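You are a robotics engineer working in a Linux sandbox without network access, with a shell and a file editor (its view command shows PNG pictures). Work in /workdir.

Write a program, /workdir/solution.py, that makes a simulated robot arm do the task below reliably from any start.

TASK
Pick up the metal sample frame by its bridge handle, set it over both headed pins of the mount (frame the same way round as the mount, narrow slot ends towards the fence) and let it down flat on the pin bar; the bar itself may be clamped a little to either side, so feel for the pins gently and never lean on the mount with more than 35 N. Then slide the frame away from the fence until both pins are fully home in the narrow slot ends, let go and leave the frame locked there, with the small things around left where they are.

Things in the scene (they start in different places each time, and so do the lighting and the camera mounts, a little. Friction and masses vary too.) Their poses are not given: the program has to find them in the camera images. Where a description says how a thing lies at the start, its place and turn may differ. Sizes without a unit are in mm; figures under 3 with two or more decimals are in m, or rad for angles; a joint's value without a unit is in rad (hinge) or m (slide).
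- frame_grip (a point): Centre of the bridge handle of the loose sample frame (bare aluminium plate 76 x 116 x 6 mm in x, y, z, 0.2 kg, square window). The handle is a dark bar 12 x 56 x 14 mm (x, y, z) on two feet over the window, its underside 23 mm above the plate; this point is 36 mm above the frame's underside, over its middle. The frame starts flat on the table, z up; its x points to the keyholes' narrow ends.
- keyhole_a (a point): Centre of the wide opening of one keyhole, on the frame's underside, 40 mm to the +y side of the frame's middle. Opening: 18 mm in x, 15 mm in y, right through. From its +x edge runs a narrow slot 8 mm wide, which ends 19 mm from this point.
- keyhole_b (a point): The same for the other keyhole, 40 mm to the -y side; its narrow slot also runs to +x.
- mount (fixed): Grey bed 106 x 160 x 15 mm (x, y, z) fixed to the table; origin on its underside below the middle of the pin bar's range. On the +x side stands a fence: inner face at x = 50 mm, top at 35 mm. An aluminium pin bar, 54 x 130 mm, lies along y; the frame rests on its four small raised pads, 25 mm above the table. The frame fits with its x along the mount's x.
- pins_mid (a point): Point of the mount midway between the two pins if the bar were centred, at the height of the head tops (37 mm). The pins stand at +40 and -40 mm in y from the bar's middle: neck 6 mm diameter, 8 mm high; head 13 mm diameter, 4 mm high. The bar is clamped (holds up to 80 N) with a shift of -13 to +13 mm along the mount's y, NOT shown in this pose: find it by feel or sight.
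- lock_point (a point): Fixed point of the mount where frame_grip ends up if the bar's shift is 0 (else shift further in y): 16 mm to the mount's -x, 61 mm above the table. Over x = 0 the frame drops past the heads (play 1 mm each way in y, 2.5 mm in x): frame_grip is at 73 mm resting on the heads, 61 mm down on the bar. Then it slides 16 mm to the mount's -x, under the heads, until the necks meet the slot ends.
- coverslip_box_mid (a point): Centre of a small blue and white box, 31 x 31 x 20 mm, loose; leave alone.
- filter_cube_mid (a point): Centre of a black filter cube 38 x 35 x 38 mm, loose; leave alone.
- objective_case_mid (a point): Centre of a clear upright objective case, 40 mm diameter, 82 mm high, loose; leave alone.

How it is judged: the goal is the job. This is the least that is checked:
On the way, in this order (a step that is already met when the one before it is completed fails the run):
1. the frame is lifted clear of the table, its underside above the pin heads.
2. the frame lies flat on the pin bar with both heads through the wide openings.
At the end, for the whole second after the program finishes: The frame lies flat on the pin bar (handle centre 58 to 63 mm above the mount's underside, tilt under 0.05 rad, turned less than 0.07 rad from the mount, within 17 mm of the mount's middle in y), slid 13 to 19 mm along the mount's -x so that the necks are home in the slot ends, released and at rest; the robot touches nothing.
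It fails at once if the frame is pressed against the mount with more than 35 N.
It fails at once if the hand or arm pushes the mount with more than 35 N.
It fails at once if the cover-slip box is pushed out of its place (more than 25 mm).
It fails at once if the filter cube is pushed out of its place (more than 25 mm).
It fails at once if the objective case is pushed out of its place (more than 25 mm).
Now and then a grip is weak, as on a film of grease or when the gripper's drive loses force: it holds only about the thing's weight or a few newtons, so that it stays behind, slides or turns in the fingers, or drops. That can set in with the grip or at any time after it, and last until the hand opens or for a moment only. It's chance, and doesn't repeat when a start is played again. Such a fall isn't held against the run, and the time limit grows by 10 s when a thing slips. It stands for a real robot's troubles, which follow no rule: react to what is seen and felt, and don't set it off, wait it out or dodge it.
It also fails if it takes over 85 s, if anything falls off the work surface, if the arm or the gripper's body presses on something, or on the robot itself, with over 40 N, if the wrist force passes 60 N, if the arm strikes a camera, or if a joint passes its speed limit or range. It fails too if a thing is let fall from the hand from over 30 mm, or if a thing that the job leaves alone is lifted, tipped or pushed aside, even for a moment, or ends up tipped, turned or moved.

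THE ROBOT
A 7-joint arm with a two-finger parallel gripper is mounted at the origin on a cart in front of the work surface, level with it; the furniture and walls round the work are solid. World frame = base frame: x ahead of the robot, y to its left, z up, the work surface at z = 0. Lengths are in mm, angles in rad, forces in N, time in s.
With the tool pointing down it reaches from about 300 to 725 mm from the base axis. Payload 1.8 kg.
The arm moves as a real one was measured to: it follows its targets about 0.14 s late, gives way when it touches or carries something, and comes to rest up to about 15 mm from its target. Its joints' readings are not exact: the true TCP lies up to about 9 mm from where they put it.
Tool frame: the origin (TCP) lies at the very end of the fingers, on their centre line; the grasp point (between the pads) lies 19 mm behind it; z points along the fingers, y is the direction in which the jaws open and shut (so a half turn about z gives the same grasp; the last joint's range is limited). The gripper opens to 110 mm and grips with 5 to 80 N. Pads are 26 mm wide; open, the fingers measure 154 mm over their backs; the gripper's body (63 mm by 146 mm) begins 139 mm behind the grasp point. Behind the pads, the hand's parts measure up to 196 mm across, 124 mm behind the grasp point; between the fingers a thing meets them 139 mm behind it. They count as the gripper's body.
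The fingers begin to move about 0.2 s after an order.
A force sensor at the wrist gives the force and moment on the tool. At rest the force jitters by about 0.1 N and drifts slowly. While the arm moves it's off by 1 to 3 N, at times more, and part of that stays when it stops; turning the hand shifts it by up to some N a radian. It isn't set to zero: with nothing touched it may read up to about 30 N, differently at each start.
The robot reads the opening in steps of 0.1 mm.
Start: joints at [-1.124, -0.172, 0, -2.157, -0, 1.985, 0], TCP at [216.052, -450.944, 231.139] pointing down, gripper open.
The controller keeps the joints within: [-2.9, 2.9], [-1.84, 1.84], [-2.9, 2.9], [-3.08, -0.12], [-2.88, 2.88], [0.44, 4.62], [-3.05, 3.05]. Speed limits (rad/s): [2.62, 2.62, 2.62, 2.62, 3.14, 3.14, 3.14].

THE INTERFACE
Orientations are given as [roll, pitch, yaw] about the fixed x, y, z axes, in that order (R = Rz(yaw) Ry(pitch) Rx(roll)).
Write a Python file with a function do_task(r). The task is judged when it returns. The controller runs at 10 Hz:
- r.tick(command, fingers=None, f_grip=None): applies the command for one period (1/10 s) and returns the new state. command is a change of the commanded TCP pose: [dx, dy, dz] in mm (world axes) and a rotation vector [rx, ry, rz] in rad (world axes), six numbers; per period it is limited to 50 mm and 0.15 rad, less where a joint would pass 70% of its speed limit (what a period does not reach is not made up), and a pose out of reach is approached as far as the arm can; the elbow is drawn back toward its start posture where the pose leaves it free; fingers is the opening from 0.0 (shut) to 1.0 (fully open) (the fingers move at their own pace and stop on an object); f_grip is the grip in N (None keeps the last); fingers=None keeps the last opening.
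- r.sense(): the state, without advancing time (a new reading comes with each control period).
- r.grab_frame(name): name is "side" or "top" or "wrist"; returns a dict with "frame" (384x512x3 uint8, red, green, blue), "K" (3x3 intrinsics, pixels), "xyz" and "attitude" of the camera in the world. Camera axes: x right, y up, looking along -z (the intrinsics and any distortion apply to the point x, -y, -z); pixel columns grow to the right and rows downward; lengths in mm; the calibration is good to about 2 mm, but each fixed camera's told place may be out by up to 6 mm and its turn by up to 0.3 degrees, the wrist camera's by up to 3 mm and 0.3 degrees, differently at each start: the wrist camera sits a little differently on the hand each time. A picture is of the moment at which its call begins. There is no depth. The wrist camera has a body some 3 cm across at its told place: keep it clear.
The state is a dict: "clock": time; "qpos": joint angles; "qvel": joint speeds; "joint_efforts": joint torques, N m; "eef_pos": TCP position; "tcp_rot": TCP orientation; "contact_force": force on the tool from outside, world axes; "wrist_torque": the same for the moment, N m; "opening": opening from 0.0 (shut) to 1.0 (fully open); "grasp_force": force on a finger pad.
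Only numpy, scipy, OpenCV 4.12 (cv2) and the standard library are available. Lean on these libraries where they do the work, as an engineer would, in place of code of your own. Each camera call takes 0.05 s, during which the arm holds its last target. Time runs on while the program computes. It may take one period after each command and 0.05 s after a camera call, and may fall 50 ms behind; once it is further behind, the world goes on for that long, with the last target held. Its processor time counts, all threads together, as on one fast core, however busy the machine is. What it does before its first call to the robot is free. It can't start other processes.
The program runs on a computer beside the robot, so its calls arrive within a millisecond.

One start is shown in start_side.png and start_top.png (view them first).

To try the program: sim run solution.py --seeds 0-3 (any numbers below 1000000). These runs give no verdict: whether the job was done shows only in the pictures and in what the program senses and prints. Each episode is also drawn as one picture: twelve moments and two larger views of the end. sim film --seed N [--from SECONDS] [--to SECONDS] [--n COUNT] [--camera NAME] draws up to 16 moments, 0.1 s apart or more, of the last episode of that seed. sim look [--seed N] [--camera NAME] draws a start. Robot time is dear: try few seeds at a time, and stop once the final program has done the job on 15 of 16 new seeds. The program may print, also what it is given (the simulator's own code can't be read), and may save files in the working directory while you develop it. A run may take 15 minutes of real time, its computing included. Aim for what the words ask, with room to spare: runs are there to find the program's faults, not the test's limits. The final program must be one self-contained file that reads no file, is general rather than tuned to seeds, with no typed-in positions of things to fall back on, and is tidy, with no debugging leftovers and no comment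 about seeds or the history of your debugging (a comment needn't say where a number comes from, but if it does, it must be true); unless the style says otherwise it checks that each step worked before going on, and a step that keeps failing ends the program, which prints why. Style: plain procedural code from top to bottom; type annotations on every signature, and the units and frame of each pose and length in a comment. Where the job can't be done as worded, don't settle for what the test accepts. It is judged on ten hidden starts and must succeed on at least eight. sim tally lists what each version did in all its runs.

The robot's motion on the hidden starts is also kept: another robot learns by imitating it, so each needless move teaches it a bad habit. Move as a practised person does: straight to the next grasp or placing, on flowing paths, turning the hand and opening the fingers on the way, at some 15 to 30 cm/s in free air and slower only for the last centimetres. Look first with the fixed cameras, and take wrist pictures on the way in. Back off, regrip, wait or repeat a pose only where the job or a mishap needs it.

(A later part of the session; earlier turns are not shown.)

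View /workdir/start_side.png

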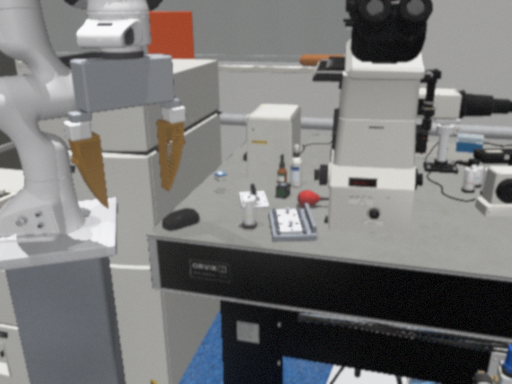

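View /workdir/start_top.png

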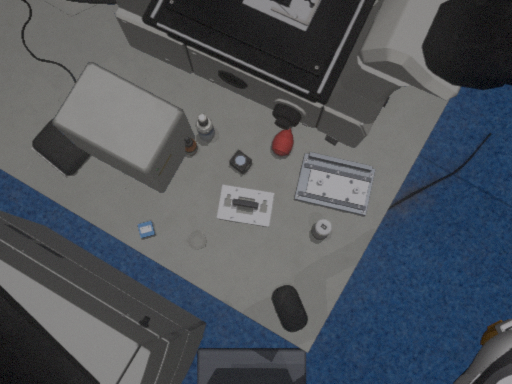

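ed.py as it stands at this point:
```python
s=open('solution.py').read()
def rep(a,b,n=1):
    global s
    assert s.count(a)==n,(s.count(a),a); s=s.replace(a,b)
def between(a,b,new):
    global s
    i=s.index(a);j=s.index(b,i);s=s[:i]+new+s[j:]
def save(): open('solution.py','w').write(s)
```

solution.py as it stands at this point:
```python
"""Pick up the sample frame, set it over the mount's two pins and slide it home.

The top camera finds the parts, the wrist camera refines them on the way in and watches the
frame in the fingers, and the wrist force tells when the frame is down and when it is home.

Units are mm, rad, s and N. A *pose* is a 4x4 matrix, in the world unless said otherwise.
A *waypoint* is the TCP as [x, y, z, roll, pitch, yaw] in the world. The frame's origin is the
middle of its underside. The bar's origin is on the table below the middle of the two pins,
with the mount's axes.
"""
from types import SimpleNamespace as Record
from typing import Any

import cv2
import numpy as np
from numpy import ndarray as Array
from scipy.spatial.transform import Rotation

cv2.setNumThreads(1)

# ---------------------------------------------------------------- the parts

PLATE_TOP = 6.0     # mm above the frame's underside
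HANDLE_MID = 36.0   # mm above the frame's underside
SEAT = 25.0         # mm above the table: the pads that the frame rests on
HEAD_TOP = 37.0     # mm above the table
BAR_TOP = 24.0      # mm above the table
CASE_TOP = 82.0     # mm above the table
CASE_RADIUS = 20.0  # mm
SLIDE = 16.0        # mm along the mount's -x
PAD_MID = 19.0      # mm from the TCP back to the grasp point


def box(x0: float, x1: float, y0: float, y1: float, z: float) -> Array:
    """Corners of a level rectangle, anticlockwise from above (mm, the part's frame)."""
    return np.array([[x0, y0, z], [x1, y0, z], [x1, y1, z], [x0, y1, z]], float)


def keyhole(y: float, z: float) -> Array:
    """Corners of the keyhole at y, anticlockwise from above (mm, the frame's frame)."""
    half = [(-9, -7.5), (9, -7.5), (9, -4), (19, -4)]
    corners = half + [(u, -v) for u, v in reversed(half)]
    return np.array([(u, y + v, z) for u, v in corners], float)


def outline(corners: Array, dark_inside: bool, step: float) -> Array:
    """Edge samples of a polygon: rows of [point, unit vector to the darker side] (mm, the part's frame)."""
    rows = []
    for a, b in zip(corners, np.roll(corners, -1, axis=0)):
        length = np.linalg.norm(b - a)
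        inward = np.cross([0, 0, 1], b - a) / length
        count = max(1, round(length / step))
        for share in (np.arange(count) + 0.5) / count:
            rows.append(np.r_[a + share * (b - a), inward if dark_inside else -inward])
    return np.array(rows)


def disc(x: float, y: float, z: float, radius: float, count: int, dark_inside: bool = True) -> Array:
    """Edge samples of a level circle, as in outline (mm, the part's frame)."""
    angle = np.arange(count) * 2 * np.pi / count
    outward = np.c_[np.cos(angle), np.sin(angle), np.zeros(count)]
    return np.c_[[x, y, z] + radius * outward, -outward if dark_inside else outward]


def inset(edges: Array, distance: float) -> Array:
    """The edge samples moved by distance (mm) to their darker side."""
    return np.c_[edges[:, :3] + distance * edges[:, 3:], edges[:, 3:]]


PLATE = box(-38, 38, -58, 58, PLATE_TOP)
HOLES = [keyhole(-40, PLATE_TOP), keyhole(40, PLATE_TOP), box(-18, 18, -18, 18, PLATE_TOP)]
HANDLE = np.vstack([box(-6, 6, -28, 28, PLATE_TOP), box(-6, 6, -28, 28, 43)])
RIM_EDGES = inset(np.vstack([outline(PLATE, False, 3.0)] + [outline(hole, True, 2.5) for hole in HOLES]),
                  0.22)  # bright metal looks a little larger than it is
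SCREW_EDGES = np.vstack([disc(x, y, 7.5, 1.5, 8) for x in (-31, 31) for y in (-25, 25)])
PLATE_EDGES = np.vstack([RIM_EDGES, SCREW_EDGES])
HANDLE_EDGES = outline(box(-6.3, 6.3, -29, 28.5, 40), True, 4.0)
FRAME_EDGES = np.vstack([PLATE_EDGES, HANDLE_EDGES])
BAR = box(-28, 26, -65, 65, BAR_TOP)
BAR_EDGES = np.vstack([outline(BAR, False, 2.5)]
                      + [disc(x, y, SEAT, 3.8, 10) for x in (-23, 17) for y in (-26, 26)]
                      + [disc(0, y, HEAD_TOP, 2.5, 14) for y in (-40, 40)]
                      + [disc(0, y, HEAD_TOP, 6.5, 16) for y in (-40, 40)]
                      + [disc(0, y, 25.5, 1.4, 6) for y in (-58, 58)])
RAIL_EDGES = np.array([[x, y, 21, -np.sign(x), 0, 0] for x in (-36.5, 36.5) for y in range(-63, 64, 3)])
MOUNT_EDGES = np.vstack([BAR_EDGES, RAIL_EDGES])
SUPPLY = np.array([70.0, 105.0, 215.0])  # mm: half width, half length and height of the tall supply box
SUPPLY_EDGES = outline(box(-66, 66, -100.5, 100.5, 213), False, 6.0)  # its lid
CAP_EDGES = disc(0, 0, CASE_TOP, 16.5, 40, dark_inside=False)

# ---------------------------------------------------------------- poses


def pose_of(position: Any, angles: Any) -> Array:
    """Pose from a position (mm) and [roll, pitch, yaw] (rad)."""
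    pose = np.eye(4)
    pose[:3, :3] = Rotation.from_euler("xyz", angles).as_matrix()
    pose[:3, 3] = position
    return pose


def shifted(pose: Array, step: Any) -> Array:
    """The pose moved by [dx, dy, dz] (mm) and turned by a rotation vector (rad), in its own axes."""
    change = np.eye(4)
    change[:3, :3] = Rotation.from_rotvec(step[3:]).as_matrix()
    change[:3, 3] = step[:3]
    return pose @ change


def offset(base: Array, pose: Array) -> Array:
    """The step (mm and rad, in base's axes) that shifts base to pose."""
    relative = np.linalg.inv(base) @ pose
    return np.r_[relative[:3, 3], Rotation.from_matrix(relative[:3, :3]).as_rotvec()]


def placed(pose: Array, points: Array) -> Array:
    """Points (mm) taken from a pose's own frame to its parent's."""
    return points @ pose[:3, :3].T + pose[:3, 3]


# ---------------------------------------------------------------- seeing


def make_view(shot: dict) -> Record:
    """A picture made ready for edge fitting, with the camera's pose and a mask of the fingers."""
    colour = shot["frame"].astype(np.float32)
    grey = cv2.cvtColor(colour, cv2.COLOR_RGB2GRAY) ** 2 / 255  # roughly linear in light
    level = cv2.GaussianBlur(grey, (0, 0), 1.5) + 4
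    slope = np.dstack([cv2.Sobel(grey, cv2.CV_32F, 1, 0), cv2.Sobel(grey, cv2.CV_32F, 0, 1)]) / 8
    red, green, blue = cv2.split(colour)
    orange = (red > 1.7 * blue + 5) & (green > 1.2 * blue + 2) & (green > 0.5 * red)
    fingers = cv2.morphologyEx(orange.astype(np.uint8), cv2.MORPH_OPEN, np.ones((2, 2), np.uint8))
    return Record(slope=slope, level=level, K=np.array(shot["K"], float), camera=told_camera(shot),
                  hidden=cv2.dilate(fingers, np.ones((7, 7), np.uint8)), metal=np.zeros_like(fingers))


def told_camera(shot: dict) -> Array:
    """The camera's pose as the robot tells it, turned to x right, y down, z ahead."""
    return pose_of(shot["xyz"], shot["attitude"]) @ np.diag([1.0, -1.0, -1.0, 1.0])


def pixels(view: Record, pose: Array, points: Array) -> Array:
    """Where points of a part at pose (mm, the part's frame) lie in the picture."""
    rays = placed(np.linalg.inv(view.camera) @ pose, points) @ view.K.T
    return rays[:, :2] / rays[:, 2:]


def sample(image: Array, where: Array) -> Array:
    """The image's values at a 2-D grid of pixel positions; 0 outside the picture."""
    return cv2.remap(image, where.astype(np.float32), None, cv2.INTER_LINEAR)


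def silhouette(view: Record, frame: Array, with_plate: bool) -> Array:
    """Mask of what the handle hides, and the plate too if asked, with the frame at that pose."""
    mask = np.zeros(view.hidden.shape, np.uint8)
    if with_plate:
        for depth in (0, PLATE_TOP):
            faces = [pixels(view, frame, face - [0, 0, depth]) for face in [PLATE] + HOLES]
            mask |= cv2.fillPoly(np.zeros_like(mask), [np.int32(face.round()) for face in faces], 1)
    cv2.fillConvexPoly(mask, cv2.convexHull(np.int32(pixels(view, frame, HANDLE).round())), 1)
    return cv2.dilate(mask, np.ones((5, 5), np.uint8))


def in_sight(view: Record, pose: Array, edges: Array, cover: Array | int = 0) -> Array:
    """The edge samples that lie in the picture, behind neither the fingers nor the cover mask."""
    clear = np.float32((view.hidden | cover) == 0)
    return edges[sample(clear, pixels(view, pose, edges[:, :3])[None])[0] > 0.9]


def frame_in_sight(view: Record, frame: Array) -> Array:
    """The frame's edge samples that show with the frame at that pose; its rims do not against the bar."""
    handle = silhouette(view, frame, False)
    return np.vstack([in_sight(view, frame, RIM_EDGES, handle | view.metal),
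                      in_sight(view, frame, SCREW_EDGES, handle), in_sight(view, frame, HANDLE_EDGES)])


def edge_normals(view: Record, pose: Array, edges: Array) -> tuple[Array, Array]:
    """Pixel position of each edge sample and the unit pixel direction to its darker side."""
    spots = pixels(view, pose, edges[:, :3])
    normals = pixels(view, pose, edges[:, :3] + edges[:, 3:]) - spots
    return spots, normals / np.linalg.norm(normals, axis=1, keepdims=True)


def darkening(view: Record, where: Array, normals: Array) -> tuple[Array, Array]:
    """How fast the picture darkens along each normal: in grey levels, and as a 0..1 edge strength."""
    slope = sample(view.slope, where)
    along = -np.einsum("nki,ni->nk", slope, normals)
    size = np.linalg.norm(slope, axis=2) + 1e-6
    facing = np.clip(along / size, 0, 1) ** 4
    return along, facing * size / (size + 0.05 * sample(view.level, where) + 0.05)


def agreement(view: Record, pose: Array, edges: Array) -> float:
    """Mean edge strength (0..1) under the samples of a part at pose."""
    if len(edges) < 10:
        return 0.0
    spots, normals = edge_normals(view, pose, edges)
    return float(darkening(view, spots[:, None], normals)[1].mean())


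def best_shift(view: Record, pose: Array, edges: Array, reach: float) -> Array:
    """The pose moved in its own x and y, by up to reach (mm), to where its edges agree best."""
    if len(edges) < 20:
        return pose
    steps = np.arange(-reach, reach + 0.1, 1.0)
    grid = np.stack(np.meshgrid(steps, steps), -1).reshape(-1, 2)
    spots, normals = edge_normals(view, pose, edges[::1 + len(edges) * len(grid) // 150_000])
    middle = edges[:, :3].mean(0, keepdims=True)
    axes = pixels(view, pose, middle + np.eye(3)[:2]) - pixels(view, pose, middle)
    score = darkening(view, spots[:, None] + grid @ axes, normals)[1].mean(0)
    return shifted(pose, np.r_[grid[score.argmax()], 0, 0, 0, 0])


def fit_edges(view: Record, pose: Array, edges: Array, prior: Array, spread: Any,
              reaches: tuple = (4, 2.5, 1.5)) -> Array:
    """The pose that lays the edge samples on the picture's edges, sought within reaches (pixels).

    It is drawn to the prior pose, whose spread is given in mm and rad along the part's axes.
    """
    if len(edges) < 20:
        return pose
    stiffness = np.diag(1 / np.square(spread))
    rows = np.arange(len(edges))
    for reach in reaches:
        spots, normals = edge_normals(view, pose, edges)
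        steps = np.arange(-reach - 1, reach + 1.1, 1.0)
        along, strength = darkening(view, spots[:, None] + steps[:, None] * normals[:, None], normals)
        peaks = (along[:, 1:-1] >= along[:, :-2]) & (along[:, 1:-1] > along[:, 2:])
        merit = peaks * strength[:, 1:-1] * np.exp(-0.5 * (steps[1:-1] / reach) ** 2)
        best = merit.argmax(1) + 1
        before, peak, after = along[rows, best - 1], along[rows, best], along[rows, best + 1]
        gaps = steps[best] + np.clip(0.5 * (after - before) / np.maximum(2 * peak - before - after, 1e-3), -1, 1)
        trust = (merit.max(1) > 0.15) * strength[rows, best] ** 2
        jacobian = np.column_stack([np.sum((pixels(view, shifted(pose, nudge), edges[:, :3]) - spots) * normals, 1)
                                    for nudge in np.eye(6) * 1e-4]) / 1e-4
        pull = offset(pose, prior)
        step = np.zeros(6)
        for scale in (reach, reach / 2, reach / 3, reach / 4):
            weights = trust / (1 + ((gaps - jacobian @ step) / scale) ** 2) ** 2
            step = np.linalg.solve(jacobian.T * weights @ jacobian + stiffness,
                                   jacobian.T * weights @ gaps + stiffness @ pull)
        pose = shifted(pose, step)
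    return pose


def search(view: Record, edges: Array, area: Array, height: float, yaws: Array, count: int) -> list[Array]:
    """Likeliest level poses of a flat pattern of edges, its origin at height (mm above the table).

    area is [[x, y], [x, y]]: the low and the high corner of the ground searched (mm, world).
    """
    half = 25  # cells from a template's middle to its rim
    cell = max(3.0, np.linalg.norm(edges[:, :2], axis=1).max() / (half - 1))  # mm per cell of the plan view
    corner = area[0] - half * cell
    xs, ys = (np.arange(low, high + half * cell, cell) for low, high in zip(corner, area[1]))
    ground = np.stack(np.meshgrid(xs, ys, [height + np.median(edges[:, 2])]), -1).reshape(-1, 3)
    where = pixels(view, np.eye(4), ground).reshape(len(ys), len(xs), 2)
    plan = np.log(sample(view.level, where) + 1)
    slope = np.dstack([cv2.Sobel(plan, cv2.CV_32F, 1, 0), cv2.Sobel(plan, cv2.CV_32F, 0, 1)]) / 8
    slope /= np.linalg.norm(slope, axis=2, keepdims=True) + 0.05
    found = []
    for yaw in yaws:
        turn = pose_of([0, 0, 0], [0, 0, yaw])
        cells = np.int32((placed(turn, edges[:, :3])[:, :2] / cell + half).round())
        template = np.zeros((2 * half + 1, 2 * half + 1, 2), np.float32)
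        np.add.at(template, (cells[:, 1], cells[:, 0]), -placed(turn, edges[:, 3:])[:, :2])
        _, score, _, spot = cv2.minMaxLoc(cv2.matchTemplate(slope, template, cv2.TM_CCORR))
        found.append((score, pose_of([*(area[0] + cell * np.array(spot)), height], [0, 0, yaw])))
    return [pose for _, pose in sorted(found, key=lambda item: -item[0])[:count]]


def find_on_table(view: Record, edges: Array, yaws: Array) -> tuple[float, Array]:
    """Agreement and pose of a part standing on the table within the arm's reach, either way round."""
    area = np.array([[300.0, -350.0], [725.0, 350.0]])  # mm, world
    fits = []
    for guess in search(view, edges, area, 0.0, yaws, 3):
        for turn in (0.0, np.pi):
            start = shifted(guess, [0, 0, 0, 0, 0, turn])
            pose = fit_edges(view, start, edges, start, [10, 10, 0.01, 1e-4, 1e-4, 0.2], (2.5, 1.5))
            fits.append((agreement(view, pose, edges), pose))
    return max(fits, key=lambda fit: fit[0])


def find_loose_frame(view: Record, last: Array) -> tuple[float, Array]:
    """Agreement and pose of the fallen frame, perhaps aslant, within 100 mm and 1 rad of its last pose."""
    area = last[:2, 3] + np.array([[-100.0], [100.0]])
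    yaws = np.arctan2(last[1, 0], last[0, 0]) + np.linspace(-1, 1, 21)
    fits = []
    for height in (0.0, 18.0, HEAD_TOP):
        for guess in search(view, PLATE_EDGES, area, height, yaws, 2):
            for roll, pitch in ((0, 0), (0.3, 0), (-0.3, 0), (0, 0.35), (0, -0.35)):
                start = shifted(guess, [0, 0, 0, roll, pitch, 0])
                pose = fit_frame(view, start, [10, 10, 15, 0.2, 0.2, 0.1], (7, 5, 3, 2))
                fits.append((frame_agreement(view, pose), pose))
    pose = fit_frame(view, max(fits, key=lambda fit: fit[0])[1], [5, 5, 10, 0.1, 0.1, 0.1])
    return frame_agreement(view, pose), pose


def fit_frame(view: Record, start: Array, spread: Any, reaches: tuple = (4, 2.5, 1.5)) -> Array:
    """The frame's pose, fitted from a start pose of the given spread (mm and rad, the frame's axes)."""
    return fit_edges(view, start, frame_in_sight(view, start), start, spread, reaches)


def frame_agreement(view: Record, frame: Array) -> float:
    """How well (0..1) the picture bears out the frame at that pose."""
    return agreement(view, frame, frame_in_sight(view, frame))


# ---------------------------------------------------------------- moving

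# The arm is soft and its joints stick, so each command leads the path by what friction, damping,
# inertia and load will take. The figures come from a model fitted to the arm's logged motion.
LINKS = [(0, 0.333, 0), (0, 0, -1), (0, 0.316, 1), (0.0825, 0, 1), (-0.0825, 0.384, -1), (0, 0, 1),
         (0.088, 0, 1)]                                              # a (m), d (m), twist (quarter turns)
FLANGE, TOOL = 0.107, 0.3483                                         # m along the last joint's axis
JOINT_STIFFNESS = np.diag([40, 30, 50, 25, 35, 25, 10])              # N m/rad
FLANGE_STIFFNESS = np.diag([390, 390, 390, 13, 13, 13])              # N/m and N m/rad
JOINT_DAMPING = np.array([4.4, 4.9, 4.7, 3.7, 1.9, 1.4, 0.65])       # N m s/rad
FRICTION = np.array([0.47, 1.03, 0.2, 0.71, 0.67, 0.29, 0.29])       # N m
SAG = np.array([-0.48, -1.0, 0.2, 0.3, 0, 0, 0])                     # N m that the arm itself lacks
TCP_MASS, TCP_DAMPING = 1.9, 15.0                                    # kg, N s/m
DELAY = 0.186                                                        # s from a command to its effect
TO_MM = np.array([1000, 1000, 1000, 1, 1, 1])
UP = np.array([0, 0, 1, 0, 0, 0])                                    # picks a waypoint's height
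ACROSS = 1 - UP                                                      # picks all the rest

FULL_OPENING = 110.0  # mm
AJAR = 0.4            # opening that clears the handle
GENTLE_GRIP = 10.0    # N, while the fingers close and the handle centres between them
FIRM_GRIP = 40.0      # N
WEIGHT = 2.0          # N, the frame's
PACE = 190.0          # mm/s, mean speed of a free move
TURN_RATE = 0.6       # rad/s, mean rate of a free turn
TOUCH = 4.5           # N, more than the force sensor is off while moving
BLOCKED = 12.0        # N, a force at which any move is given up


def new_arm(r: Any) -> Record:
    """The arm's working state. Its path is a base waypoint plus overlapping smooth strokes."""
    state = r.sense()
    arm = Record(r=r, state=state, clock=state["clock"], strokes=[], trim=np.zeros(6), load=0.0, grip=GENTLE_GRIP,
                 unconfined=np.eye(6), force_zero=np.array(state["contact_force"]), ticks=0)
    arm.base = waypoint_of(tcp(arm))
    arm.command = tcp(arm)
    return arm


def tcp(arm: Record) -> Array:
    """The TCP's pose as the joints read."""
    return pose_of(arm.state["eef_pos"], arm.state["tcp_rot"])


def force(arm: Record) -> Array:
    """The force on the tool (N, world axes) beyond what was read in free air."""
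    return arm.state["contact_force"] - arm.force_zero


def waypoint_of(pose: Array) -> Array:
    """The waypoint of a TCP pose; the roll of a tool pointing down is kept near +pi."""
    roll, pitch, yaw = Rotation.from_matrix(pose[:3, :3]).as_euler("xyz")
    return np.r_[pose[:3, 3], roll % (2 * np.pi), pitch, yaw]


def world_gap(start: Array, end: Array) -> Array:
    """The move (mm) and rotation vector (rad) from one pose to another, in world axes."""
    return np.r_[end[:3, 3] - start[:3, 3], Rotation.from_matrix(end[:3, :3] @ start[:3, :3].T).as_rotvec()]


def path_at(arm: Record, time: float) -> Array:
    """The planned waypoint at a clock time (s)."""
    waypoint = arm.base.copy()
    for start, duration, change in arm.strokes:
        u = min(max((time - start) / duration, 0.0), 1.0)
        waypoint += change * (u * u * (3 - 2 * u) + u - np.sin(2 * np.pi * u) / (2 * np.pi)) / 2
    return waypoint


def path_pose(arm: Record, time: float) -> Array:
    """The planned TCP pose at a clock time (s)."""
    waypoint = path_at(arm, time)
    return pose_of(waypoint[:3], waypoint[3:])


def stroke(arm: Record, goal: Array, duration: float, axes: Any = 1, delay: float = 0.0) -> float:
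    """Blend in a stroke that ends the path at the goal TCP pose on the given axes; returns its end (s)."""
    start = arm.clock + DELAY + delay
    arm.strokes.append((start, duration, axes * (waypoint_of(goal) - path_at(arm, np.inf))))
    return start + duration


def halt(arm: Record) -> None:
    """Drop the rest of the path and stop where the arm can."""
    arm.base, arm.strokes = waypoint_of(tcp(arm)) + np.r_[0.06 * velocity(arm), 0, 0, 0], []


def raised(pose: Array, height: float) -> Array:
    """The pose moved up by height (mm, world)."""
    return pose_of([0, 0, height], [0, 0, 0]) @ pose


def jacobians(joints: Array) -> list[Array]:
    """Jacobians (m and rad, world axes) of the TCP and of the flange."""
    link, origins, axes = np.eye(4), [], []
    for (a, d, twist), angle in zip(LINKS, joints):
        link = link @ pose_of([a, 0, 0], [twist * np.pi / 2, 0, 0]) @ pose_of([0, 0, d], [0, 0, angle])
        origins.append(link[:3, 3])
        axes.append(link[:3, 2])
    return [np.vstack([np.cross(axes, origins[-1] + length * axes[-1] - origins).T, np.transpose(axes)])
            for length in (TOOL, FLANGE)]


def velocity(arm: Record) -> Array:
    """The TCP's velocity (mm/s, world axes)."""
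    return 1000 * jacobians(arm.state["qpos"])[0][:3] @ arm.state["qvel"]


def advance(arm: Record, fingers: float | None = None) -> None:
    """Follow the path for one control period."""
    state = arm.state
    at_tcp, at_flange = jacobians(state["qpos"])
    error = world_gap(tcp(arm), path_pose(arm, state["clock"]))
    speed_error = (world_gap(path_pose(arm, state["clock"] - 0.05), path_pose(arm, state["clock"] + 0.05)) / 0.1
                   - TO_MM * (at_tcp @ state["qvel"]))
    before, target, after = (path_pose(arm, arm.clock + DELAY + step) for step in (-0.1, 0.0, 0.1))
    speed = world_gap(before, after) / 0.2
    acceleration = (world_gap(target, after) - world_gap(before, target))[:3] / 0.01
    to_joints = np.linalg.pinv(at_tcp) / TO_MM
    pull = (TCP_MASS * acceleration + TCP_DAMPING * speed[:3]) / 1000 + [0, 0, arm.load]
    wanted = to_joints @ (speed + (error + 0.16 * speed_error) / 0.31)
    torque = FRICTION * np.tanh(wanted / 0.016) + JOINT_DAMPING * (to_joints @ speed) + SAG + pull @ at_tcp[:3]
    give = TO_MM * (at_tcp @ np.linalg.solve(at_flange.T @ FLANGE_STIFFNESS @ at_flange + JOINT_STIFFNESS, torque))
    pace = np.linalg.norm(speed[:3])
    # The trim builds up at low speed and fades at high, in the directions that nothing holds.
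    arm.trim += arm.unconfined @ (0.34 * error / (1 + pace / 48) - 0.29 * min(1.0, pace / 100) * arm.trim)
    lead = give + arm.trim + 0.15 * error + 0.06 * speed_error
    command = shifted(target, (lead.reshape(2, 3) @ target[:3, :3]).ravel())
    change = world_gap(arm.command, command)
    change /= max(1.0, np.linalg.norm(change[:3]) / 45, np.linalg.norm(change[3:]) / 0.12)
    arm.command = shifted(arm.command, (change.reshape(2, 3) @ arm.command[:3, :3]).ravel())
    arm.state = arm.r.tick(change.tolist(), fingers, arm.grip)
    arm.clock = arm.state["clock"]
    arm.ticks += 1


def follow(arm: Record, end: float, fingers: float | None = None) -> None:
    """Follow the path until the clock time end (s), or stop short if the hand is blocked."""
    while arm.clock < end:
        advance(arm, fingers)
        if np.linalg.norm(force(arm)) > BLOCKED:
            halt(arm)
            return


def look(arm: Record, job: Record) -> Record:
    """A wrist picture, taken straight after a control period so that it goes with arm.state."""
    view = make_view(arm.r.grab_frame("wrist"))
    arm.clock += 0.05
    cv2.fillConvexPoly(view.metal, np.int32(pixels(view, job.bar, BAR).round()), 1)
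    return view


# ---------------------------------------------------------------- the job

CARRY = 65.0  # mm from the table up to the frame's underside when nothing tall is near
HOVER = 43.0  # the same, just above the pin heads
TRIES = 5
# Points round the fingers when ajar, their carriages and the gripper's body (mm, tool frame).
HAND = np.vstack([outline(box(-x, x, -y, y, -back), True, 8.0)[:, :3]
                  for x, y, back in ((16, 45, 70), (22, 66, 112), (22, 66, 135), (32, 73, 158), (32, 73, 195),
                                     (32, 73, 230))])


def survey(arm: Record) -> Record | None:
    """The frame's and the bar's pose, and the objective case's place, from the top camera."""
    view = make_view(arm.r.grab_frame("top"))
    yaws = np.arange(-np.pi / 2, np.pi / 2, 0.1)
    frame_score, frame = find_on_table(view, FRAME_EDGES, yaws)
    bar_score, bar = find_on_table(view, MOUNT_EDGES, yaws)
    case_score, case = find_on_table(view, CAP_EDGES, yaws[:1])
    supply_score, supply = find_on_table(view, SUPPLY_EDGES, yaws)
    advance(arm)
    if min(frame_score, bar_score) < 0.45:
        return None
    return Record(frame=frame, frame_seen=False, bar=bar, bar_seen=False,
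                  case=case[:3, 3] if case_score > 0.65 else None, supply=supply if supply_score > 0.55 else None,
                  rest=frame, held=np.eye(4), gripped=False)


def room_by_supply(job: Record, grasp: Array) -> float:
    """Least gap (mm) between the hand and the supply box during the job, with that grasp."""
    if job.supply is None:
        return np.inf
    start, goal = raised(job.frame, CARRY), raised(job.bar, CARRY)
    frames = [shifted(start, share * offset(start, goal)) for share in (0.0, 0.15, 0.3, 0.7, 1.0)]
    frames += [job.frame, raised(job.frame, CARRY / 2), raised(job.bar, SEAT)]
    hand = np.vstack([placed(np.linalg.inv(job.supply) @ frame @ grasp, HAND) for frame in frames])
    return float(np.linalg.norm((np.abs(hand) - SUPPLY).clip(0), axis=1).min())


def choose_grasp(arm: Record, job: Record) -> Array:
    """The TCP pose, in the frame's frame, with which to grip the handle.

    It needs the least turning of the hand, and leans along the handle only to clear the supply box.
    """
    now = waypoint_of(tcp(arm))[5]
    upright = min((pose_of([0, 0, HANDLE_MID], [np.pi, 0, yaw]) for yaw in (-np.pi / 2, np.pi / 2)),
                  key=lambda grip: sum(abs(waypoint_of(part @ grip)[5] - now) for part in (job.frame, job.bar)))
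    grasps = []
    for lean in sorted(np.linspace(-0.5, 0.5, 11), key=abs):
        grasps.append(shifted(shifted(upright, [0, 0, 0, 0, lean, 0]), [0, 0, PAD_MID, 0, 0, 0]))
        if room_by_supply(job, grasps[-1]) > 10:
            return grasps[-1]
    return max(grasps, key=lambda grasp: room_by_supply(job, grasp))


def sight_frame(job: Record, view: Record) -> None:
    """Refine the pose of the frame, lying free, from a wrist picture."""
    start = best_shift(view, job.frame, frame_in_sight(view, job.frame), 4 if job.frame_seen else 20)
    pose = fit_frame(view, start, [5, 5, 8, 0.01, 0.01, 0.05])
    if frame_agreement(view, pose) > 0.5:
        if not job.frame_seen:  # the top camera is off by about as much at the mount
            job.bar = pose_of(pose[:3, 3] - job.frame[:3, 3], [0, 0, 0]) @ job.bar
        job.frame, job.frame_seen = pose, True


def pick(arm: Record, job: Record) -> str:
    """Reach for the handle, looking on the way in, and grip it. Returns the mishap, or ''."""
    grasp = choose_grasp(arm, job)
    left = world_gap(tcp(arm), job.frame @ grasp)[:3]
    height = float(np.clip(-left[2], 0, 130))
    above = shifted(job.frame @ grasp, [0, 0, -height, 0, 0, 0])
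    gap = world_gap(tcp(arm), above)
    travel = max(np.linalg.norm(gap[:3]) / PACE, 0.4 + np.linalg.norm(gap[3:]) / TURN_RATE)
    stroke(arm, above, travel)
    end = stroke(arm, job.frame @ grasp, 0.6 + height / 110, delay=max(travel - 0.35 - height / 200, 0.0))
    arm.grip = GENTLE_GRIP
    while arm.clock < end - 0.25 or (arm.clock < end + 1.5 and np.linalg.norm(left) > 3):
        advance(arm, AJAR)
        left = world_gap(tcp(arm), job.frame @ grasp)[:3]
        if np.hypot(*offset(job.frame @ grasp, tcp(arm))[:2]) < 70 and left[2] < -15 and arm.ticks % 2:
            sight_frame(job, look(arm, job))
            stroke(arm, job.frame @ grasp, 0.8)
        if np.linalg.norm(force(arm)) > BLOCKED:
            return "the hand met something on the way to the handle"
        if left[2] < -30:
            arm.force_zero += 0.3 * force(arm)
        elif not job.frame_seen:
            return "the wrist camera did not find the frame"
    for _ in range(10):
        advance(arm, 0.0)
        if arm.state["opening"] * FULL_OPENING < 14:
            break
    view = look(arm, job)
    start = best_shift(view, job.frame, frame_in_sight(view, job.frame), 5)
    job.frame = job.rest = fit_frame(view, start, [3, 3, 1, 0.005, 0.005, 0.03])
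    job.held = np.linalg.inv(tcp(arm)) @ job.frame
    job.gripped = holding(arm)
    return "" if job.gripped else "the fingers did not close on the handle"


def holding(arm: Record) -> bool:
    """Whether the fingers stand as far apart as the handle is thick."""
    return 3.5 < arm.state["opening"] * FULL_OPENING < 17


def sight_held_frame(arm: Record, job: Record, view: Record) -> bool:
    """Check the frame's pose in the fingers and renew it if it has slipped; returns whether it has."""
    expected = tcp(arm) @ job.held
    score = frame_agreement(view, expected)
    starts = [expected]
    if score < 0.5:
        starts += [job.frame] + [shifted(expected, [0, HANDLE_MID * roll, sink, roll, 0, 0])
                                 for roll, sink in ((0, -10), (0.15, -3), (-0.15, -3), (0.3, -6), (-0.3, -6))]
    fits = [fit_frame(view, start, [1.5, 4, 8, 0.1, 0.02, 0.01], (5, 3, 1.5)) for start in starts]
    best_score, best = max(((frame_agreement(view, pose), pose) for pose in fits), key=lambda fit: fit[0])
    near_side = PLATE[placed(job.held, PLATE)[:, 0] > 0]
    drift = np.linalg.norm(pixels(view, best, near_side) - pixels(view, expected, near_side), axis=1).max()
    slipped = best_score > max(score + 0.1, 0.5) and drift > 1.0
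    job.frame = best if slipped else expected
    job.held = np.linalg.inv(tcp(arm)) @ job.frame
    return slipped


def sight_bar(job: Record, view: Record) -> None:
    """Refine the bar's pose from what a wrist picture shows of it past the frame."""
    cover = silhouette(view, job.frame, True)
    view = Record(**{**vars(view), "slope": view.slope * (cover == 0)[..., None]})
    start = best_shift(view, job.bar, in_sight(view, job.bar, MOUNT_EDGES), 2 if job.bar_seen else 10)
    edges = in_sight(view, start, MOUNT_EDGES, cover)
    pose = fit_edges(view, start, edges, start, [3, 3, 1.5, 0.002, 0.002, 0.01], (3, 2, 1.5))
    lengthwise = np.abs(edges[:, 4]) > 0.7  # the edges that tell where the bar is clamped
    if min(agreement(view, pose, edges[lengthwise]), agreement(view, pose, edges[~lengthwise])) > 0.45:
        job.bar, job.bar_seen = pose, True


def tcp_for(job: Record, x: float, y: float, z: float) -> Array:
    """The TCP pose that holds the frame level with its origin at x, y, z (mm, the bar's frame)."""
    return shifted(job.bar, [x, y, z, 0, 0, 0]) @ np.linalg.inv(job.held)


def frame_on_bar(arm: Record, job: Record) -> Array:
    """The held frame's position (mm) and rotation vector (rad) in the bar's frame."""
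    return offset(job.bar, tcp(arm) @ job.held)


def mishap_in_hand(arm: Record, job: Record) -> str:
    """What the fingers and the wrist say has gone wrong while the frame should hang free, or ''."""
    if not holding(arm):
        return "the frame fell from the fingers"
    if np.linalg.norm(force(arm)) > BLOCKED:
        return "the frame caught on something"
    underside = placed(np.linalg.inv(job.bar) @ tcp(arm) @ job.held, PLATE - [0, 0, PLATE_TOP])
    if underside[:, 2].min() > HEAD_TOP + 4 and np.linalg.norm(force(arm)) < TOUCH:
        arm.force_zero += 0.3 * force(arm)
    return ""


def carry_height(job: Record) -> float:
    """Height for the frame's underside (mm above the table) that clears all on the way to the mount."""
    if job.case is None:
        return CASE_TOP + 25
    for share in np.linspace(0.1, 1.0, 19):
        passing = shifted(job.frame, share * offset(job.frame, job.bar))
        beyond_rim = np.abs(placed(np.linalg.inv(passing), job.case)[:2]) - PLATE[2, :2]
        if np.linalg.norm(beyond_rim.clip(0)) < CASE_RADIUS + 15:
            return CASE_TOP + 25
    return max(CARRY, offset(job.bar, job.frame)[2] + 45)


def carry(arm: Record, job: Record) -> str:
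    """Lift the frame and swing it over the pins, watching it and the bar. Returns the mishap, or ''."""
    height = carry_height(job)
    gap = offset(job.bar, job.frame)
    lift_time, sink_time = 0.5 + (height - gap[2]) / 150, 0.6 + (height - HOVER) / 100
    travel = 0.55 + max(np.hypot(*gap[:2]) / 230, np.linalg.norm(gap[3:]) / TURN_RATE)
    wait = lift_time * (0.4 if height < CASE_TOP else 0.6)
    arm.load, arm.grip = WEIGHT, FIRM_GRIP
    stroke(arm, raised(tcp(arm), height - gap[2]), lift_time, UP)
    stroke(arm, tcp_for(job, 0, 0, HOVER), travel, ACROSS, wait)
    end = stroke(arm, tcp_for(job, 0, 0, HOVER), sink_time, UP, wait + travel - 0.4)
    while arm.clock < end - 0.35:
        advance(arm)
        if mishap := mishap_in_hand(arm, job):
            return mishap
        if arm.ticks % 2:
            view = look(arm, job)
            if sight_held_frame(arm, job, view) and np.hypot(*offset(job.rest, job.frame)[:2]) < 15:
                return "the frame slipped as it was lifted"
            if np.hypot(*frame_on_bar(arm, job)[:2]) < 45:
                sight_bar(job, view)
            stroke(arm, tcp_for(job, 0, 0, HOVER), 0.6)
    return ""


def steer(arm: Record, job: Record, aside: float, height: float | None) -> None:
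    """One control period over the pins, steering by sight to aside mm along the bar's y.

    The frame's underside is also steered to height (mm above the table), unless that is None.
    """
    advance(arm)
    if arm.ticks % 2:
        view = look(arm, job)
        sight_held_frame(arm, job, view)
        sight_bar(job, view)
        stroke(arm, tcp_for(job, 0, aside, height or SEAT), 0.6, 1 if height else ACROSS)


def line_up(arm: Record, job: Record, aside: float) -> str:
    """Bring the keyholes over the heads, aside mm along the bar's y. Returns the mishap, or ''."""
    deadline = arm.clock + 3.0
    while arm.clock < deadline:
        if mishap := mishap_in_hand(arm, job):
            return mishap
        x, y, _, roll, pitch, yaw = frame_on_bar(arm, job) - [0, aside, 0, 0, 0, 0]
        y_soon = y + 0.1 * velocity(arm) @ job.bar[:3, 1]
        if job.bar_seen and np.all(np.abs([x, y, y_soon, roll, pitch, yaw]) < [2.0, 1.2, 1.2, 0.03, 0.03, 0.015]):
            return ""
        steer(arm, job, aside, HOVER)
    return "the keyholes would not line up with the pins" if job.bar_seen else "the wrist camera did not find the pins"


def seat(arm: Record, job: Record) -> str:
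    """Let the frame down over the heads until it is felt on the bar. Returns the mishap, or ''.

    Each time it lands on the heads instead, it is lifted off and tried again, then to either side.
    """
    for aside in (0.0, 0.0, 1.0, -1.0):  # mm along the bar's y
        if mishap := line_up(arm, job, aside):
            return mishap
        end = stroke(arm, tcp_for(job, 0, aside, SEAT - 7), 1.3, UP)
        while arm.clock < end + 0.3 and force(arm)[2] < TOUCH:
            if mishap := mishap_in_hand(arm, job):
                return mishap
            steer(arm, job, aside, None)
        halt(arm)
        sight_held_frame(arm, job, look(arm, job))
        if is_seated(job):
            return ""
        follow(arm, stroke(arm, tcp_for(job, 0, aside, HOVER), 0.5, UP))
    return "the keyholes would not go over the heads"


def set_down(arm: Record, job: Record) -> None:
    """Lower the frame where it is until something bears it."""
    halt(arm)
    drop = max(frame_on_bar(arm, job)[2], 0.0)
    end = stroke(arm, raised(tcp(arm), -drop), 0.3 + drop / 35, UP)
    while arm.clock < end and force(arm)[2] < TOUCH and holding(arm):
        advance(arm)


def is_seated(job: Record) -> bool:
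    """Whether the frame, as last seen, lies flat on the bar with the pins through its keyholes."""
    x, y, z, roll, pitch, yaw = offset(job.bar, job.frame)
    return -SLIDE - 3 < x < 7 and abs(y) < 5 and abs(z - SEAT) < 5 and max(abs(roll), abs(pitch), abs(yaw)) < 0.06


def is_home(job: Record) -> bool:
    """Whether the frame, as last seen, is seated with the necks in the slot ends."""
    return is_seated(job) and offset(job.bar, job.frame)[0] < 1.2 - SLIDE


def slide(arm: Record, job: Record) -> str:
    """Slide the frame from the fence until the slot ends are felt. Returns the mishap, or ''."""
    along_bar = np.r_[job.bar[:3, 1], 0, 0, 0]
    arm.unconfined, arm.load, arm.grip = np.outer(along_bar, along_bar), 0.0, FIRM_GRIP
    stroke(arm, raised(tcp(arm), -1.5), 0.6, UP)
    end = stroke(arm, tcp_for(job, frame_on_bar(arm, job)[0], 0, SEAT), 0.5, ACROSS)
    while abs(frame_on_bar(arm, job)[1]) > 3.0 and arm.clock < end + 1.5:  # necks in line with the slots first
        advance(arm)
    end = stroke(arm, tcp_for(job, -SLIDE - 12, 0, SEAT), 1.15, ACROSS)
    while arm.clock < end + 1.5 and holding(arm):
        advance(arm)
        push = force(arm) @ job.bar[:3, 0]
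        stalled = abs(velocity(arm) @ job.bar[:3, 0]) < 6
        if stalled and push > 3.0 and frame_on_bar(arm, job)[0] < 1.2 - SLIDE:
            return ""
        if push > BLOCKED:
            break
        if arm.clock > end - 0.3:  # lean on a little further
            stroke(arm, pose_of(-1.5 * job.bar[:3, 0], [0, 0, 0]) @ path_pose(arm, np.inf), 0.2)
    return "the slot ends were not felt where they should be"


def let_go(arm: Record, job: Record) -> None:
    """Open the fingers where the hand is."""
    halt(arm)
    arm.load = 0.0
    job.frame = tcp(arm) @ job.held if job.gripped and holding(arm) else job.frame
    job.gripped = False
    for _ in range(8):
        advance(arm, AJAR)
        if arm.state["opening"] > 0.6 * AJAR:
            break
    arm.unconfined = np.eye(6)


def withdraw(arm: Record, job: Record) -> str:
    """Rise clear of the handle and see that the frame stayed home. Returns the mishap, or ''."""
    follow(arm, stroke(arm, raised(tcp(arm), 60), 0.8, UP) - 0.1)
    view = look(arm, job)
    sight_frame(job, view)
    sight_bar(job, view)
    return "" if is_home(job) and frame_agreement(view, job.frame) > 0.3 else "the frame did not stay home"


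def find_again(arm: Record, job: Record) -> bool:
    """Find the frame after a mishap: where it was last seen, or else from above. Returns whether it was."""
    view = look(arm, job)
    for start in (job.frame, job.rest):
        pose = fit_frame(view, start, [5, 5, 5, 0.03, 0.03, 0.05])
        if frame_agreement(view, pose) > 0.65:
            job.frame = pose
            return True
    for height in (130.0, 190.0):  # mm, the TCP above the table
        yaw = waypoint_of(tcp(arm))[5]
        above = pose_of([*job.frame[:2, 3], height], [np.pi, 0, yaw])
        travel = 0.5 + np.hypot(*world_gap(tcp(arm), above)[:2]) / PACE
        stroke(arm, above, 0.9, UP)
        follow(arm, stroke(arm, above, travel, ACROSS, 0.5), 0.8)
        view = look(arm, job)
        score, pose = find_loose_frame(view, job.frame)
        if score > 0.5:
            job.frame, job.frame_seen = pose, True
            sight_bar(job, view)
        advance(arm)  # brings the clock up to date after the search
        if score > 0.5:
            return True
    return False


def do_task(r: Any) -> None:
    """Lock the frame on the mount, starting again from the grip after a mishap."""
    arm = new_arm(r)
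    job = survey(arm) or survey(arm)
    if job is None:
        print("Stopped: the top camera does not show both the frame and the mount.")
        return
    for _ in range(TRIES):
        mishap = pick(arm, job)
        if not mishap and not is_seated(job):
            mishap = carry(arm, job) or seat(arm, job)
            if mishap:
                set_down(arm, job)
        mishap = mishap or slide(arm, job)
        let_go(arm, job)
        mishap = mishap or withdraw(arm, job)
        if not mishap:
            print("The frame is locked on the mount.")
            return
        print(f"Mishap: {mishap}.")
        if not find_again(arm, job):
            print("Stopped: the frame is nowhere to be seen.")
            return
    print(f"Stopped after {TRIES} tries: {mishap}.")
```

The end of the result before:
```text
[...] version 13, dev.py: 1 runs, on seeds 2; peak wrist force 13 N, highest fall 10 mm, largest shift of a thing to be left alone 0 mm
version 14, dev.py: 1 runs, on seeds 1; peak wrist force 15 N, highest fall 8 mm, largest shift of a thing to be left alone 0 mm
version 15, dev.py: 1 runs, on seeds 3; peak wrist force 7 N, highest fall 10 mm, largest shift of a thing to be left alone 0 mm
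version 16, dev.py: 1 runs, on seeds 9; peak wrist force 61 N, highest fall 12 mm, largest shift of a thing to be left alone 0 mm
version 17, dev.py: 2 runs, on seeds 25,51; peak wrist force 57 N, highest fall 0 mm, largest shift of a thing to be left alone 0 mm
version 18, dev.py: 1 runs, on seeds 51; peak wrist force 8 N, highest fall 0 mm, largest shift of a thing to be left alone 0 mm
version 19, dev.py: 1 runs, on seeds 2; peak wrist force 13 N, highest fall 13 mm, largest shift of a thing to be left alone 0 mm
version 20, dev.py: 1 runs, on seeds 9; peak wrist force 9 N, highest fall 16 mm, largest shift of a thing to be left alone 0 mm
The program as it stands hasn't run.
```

```bash
cd /workdir && python3 - <<'F'
import pickle,cv2,numpy as np
from solution import *
sh=pickle.load(open('d/s3.pk','rb'))['top'];Y=np.arange(-np.pi/2,np.pi/2,.1)
ims=[]
for i in (99,26,104,5):
    im=cv2.imread(f'pics/look_{i}.png')
    v=make_view({**sh,'frame':im[:,:,::-1].copy()})
    sc,T=find_on_table(v,MOUNT_EDGES,Y)
    c=pixels(v,T,np.array([[0,0,24.]]))[0].astype(int)
    crop=im[c[1]-55:c[1]+55,c[0]-60:c[0]+60]
    ims.append(cv2.resize(crop,None,fx=4,fy=4,interpolation=cv2.INTER_CUBIC))
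    print(i,sc,T[:2,3],np.arctan2(T[1,0],T[0,0]))
cv2.imwrite('a.png',np.vstack([np.hstack(ims[:2]),np.hstack(ims[2:])]))
F
```

View /workdir/a.png

```text
99 0.6360884916493716 [ 485.74791059 -122.04806733] -0.20022375334961795
26 0.6050715751076589 [469.1418679  -60.33631107] -0.14714576514117364
104 0.6455530877410764 [ 503.45514164 -148.97683629] 0.2174985974388506
5 0.690029870068395 [468.02865476  85.81650031] 0.14461591966512866
```

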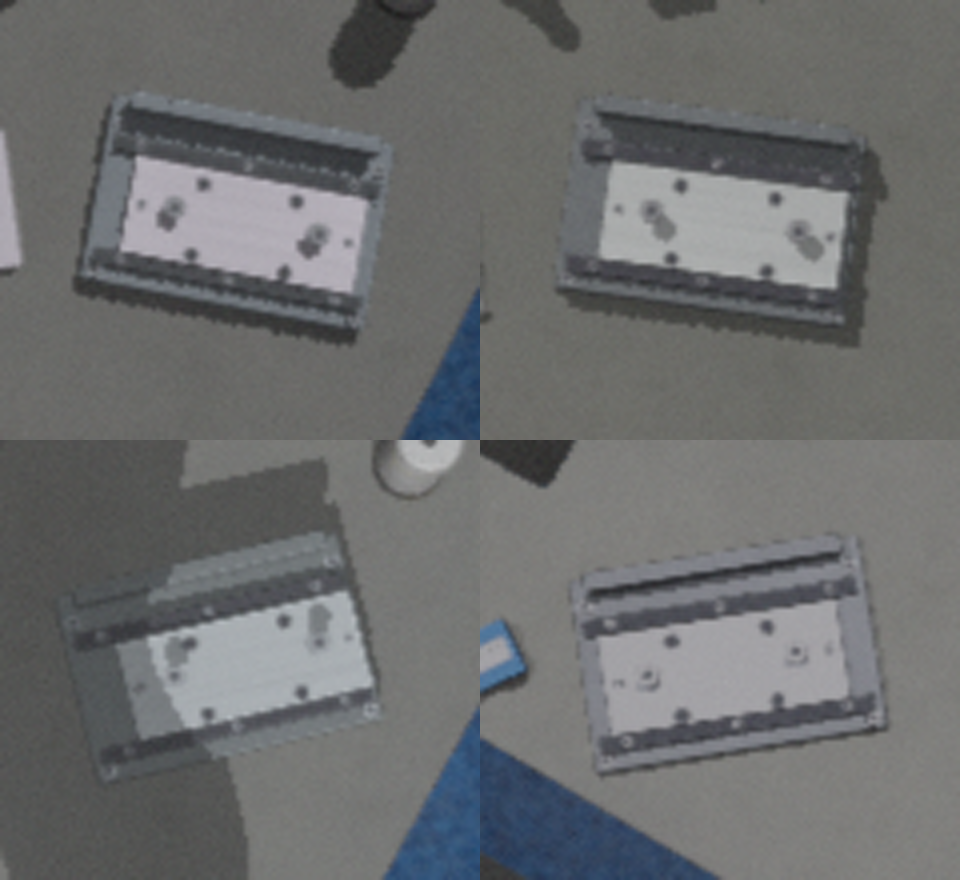

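```bash
cd /workdir && cat > t9.py <<'F'
import pickle,glob
from solution import *
from multiprocessing import Pool
sh=pickle.load(open('d/s3.pk','rb'))['top'];Y=np.arange(-np.pi/2,np.pi/2,.1)
PAD=np.vstack([disc(x, y, SEAT, 3.0, 10) for x in (-23, 17) for y in (-26, 26)])
KEY=np.vstack([outline(h,True,2.5) for h in HOLES[:2]])
def f(i):
    v=make_view({**sh,'frame':cv2.imread(f'pics/look_{i}.png')[:,:,::-1].copy()});o=[i]
    for E,P in((FRAME_EDGES,KEY),(MOUNT_EDGES,PAD)):
        sc,T=find_on_table(v,E,Y);F=shifted(T,[0,0,0,0,0,np.pi]);F=fit_edges(v,F,E,F,[10,10,.01,1e-4,1e-4,.2],(2.5,1.5))
        o+=[sc-agreement(v,F,E),agreement(v,T,P),agreement(v,T,P)-agreement(v,F,P)]
    return o
R=np.array(Pool(4).map(f,range(1,113)));np.set_printoptions(precision=2,suppress=True,linewidth=200)
print(R.min(0));print(R.mean(0));print(R.max(0))
for c in(1,3,4,6):print(c,R[np.argsort(R[:,c])[:3]])
F
python3 t9.py
```

```text
[1.   0.04 0.5  0.2  0.01 0.68 0.52]
[56.5   0.06  0.59  0.28  0.12  0.75  0.6 ]
[112.     0.07   0.64   0.31   0.18   0.85   0.69]
1 [[ 99.     0.04   0.59   0.2    0.01   0.72   0.52]
 [104.     0.05   0.5    0.23   0.12   0.73   0.6 ]
 [ 94.     0.05   0.59   0.24   0.09   0.81   0.69]]
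3 [[ 99.     0.04   0.59   0.2    0.01   0.72   0.52]
 [104.     0.05   0.5    0.23   0.12   0.73   0.6 ]
 [ 94.     0.05   0.59   0.24   0.09   0.81   0.69]]
4 [[99.    0.04  0.59  0.2   0.01  0.72  0.52]
 [26.    0.05  0.59  0.26  0.03  0.75  0.6 ]
 [25.    0.06  0.6   0.28  0.05  0.76  0.59]]
6 [[84.    0.05  0.6   0.26  0.1   0.71  0.52]
 [99.    0.04  0.59  0.2   0.01  0.72  0.52]
 [27.    0.06  0.57  0.28  0.12  0.73  0.52]]
```

```bash
cd /workdir && cp solution.py solution_prev.py && python3 - <<'F'
from ed import *
between('PLATE = box(-38','# ---------------------------------------------------------------- poses','''# Shapes and edge samples of the frame (mm, the frame's frame).
PLATE = box(-38, 38, -58, 58, PLATE_TOP)
HOLES = [keyhole(-40, PLATE_TOP), keyhole(40, PLATE_TOP), box(-18, 18, -18, 18, PLATE_TOP)]
HANDLE = np.vstack([box(-6, 6, -28, 28, PLATE_TOP), box(-6, 6, -28, 28, 43)])
RIM_EDGES = inset(np.vstack([outline(PLATE, False, 3.0)] + [outline(hole, True, 2.5) for hole in HOLES]),
                  0.22)  # bright metal looks a little larger than it is
SCREW_EDGES = np.vstack([disc(x, y, 7.5, 1.5, 8) for x in (-31, 31) for y in (-25, 25)])
PLATE_EDGES = np.vstack([RIM_EDGES, SCREW_EDGES])
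HANDLE_EDGES = outline(box(-6.3, 6.3, -29, 28.5, 40), True, 4.0)
FRAME_EDGES = np.vstack([PLATE_EDGES, HANDLE_EDGES])
KEYHOLE_EDGES = np.vstack([outline(hole, True, 2.5) for hole in HOLES[:2]])  # tell which way round it is

# The same for the pin bar and the dark rails on either side of it (mm, the bar's frame).
BAR = box(-28, 26, -65, 65, BAR_TOP)
PADS = [(x, y) for x in (-23, 17) for y in (-26, 26)]
BAR_EDGES = np.vstack([outline(BAR, False, 2.5)]
                      + [disc(x, y, SEAT, 3.8, 10) for x, y in PADS]
                      + [disc(0, y, HEAD_TOP, 2.5, 14) for y in (-40, 40)]  # sockets in the heads
                      + [disc(0, y, HEAD_TOP, 6.5, 16) for y in (-40, 40)]  # heads
                      + [disc(0, y, 25.5, 1.4, 6) for y in (-58, 58)])      # screws
RAIL_EDGES = np.array([[x, y, 21, -np.sign(x), 0, 0] for x in (-36.5, 36.5) for y in range(-63, 64, 3)])
MOUNT_EDGES = np.vstack([BAR_EDGES, RAIL_EDGES])
PAD_EDGES = np.vstack([disc(x, y, SEAT, 3.0, 10) for x, y in PADS])  # tell which way round it is

# Tall things to keep clear of (mm, each from the middle of its footprint).
SUPPLY = np.array([70.0, 105.0, 215.0])  # half width, half length and height of the supply box
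SUPPLY_EDGES = outline(box(-66, 66, -100.5, 100.5, 213), False, 6.0)  # the supply box's lid
CAP_EDGES = disc(0, 0, CASE_TOP, 16.5, 40, dark_inside=False)         # the objective case's cap

''')
between('def find_on_table(','def find_loose_frame','''def find_on_table(view: Record, edges: Array, yaws: Array, telltale: Array | None = None) -> tuple[float, Array]:
    """Agreement and pose of a part standing on the table within the arm's reach.

    The telltale edges, if any, are those that differ when the part is the other way round.
    """
    area = np.array([[300.0, -350.0], [725.0, 350.0]])  # mm, world
    starts = [shifted(guess, [0, 0, 0, 0, 0, turn])
              for guess in search(view, edges, area, 0.0, yaws, 3) for turn in (0.0, np.pi)]
    fits = [fit_edges(view, start, edges, start, [10, 10, 0.01, 1e-4, 1e-4, 0.2], (2.5, 1.5)) for start in starts]
    patterns = [edges] if telltale is None else [edges, telltale]
    best = max(fits, key=lambda pose: sum(agreement(view, pose, pattern) for pattern in patterns))
    return agreement(view, best, edges), best


''')
rep('find_on_table(view, FRAME_EDGES, yaws)','find_on_table(view, FRAME_EDGES, yaws, KEYHOLE_EDGES)')
rep('find_on_table(view, MOUNT_EDGES, yaws)','find_on_table(view, MOUNT_EDGES, yaws, PAD_EDGES)')
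rep('''"""The frame's and the bar's pose, and the objective case's place, from the top camera."""''','''"""What is known of the job, from the top camera; None if the frame or the mount is not seen."""''')
between('    return Record(frame=frame, frame_seen=False','def room_by_supply','''    return Record(frame=frame,                                      # pose, as last known
                  rest=frame,                                       # pose in which the frame last lay
                  bar=bar,                                          # pose
                  frame_seen=False, bar_seen=False,                 # whether the wrist camera has refined them
                  case=case[:3, 3] if case_score > 0.65 else None,  # mm, world
                  supply=supply if supply_score > 0.45 else None,   # pose
                  gripped=False,
                  held=np.eye(4))                                   # the frame's pose in the tool frame


''')
between('    arm = Record(r=r, state=state','def tcp(arm','''    start = pose_of(state["eef_pos"], state["tcp_rot"])
    return Record(r=r, state=state, clock=state["clock"], ticks=0,
                  base=waypoint_of(start),
                  strokes=[],             # each is (start in s, duration in s, change of waypoint)
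                  command=start,          # the TCP pose last commanded
                  trim=np.zeros(6),       # mm and rad, world axes: added to the command against steady error
                  unconfined=np.eye(6),   # projects onto the directions in which the trim may grow
                  load=0.0,               # N, weight carried
                  grip=GENTLE_GRIP,       # N
                  force_zero=np.array(state["contact_force"]))  # N, world axes: the reading in free air


''')
rep('''    """A picture made ready for edge fitting, with the camera's pose and a mask of the fingers."""''','''    """A picture made ready for edge fitting, with the camera's pose and masks of the fingers and the bright bar."""''')
rep('''    """The edge samples moved by distance''','''    """The edge samples moved by distance''')
rep('''def holding(arm: Record) -> bool:
    """Whether the fingers stand as far apart as the handle is thick."""''','''def holding(arm: Record) -> bool:
    """Whether the fingers stand as far apart (mm) as the handle is thick."""''')
rep('''    height = float(np.clip(-left[2], 0, 130))''','''    height = float(np.clip(-left[2], 0, 130))  # mm of straight approach along the fingers''')
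rep('''    left = world_gap(tcp(arm), job.frame @ grasp)[:3]
    height''','''    left = world_gap(tcp(arm), job.frame @ grasp)[:3]  # mm, world axes: the way still to go
    height''')
rep('''    gap = offset(job.bar, job.frame)
    lift_time''','''    gap = offset(job.bar, job.frame)  # mm and rad, the bar's frame
    lift_time''')
rep('''    x, y, z, roll, pitch, yaw = offset(job.bar, job.frame)
''','''    x, y, z, roll, pitch, yaw = offset(job.bar, job.frame)  # mm and rad, the bar's frame
''')
rep('''    drop = max(frame_on_bar(arm, job)[2], 0.0)
''','''    drop = max(frame_on_bar(arm, job)[2], 0.0)  # mm down to the table
''')
rep('''        push = force(arm) @ job.bar[:3, 0]
''','''        push = force(arm) @ job.bar[:3, 0]  # N against the slide
''')
rep('''    area = last[:2, 3] + np.array([[-100.0], [100.0]])
''','''    area = last[:2, 3] + np.array([[-100.0], [100.0]])  # mm, world
''')
rep('''    for height in (0.0, 18.0, HEAD_TOP):
''','''    for height in (0.0, 18.0, HEAD_TOP):  # mm above the table
''')
rep('''    start, goal = raised(job.frame, CARRY), raised(job.bar, CARRY)
''','''    start, goal = raised(job.frame, CARRY), raised(job.bar, CARRY)  # poses of the frame
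''')
rep('''    near_side = PLATE[placed(job.held, PLATE)[:, 0] > 0]
''','''    near_side = PLATE[placed(job.held, PLATE)[:, 0] > 0]  # mm, the frame's frame: corners on the camera's side
''')
rep('''y_soon = y + 0.1 * velocity(arm) @ job.bar[:3, 1]''','''y_soon = y + 0.1 * velocity(arm) @ job.bar[:3, 1]  # mm along the bar's y, one period on''')
save()
F
awk 'length>120' solution.py; python3 -m pyflakes solution.py 2>&1|head
cat > t9.py <<'F'
import pickle,glob
from solution import *
from multiprocessing import Pool
sh=pickle.load(open('d/s3.pk','rb'))['top'];Y=np.arange(-np.pi/2,np.pi/2,.1)
def f(i):
    v=make_view({**sh,'frame':cv2.imread(f'pics/look_{i}.png')[:,:,::-1].copy()});o=[i]
    for E,P in((FRAME_EDGES,KEYHOLE_EDGES),(MOUNT_EDGES,PAD_EDGES),(SUPPLY_EDGES,None)):
        sc,T=find_on_table(v,E,Y,P);o+=[sc,np.arctan2(T[1,0],T[0,0]),T[0,3],T[1,3]]
    return o
R=np.array(Pool(4).map(f,range(1,113)));np.set_printoptions(precision=2,suppress=True,linewidth=200)
print(R.min(0));print(R.max(0));print(R[103]);print(R[np.argsort(R[:,4])[[0,1,2,-3,-2,-1]]]);print(R[np.argsort(R[:,8])[[0,1,2,-3,-2,-1]]])
F
python3 t9.py
```

```text
[   1.      0.63   -0.56  421.81 -248.06    0.6    -0.27  408.86 -199.94    0.54   -0.54  649.23  233.74]
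[112.     0.73   0.45 588.38 188.44   0.8    0.25 562.27 139.93   0.83   2.67 701.56 278.99]
[ 104.      0.67    0.1   424.71   51.43    0.65    0.22  503.46 -148.98    0.54   -0.5   692.41  247.43]
[[  87.      0.69    0.07  559.16 -248.06    0.77   -0.21  466.07  -56.65    0.79   -0.5   658.39  246.36]
 [ 105.      0.67   -0.    586.4  -236.58    0.75    0.04  463.93   67.56    0.72   -0.54  682.84  252.95]
 [  83.      0.65   -0.48  588.38 -222.03    0.73   -0.24  484.01  -12.4     0.8    -0.49  687.08  276.32]
 [  85.      0.72    0.25  477.5   160.84    0.76   -0.15  470.39  -67.58    0.77    2.61  693.37  263.68]
 [   8.      0.67    0.2   493.59  179.47    0.71    0.19  534.45 -113.62    0.82    2.62  692.8   262.46]
 [  32.      0.65    0.31  530.59  188.44    0.76   -0.04  486.58  -75.28    0.72   -0.5   695.97  273.29]]
[[  25.      0.68   -0.03  543.45   26.28    0.63    0.05  513.88 -199.94    0.81   -0.49  671.84  246.99]
 [  47.      0.68   -0.32  505.36    1.73    0.75    0.2   531.35 -196.91    0.82    2.65  668.85  248.86]
 [ 101.      0.72   -0.41  471.8     0.96    0.75   -0.02  539.1  -189.08    0.79    2.64  684.59  238.46]
 [  73.      0.64   -0.04  529.73  -69.58    0.74   -0.13  465.88  134.06    0.79   -0.5   680.69  273.56]
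 [ 100.      0.71   -0.36  509.45  -55.08    0.79   -0.2   441.54  136.54    0.8    -0.48  660.24  274.14]
 [ 106.      0.67    0.37  459.92  -82.02    0.72    0.1   458.8   139.93    0.8    -0.51  675.32  267.05]]
```

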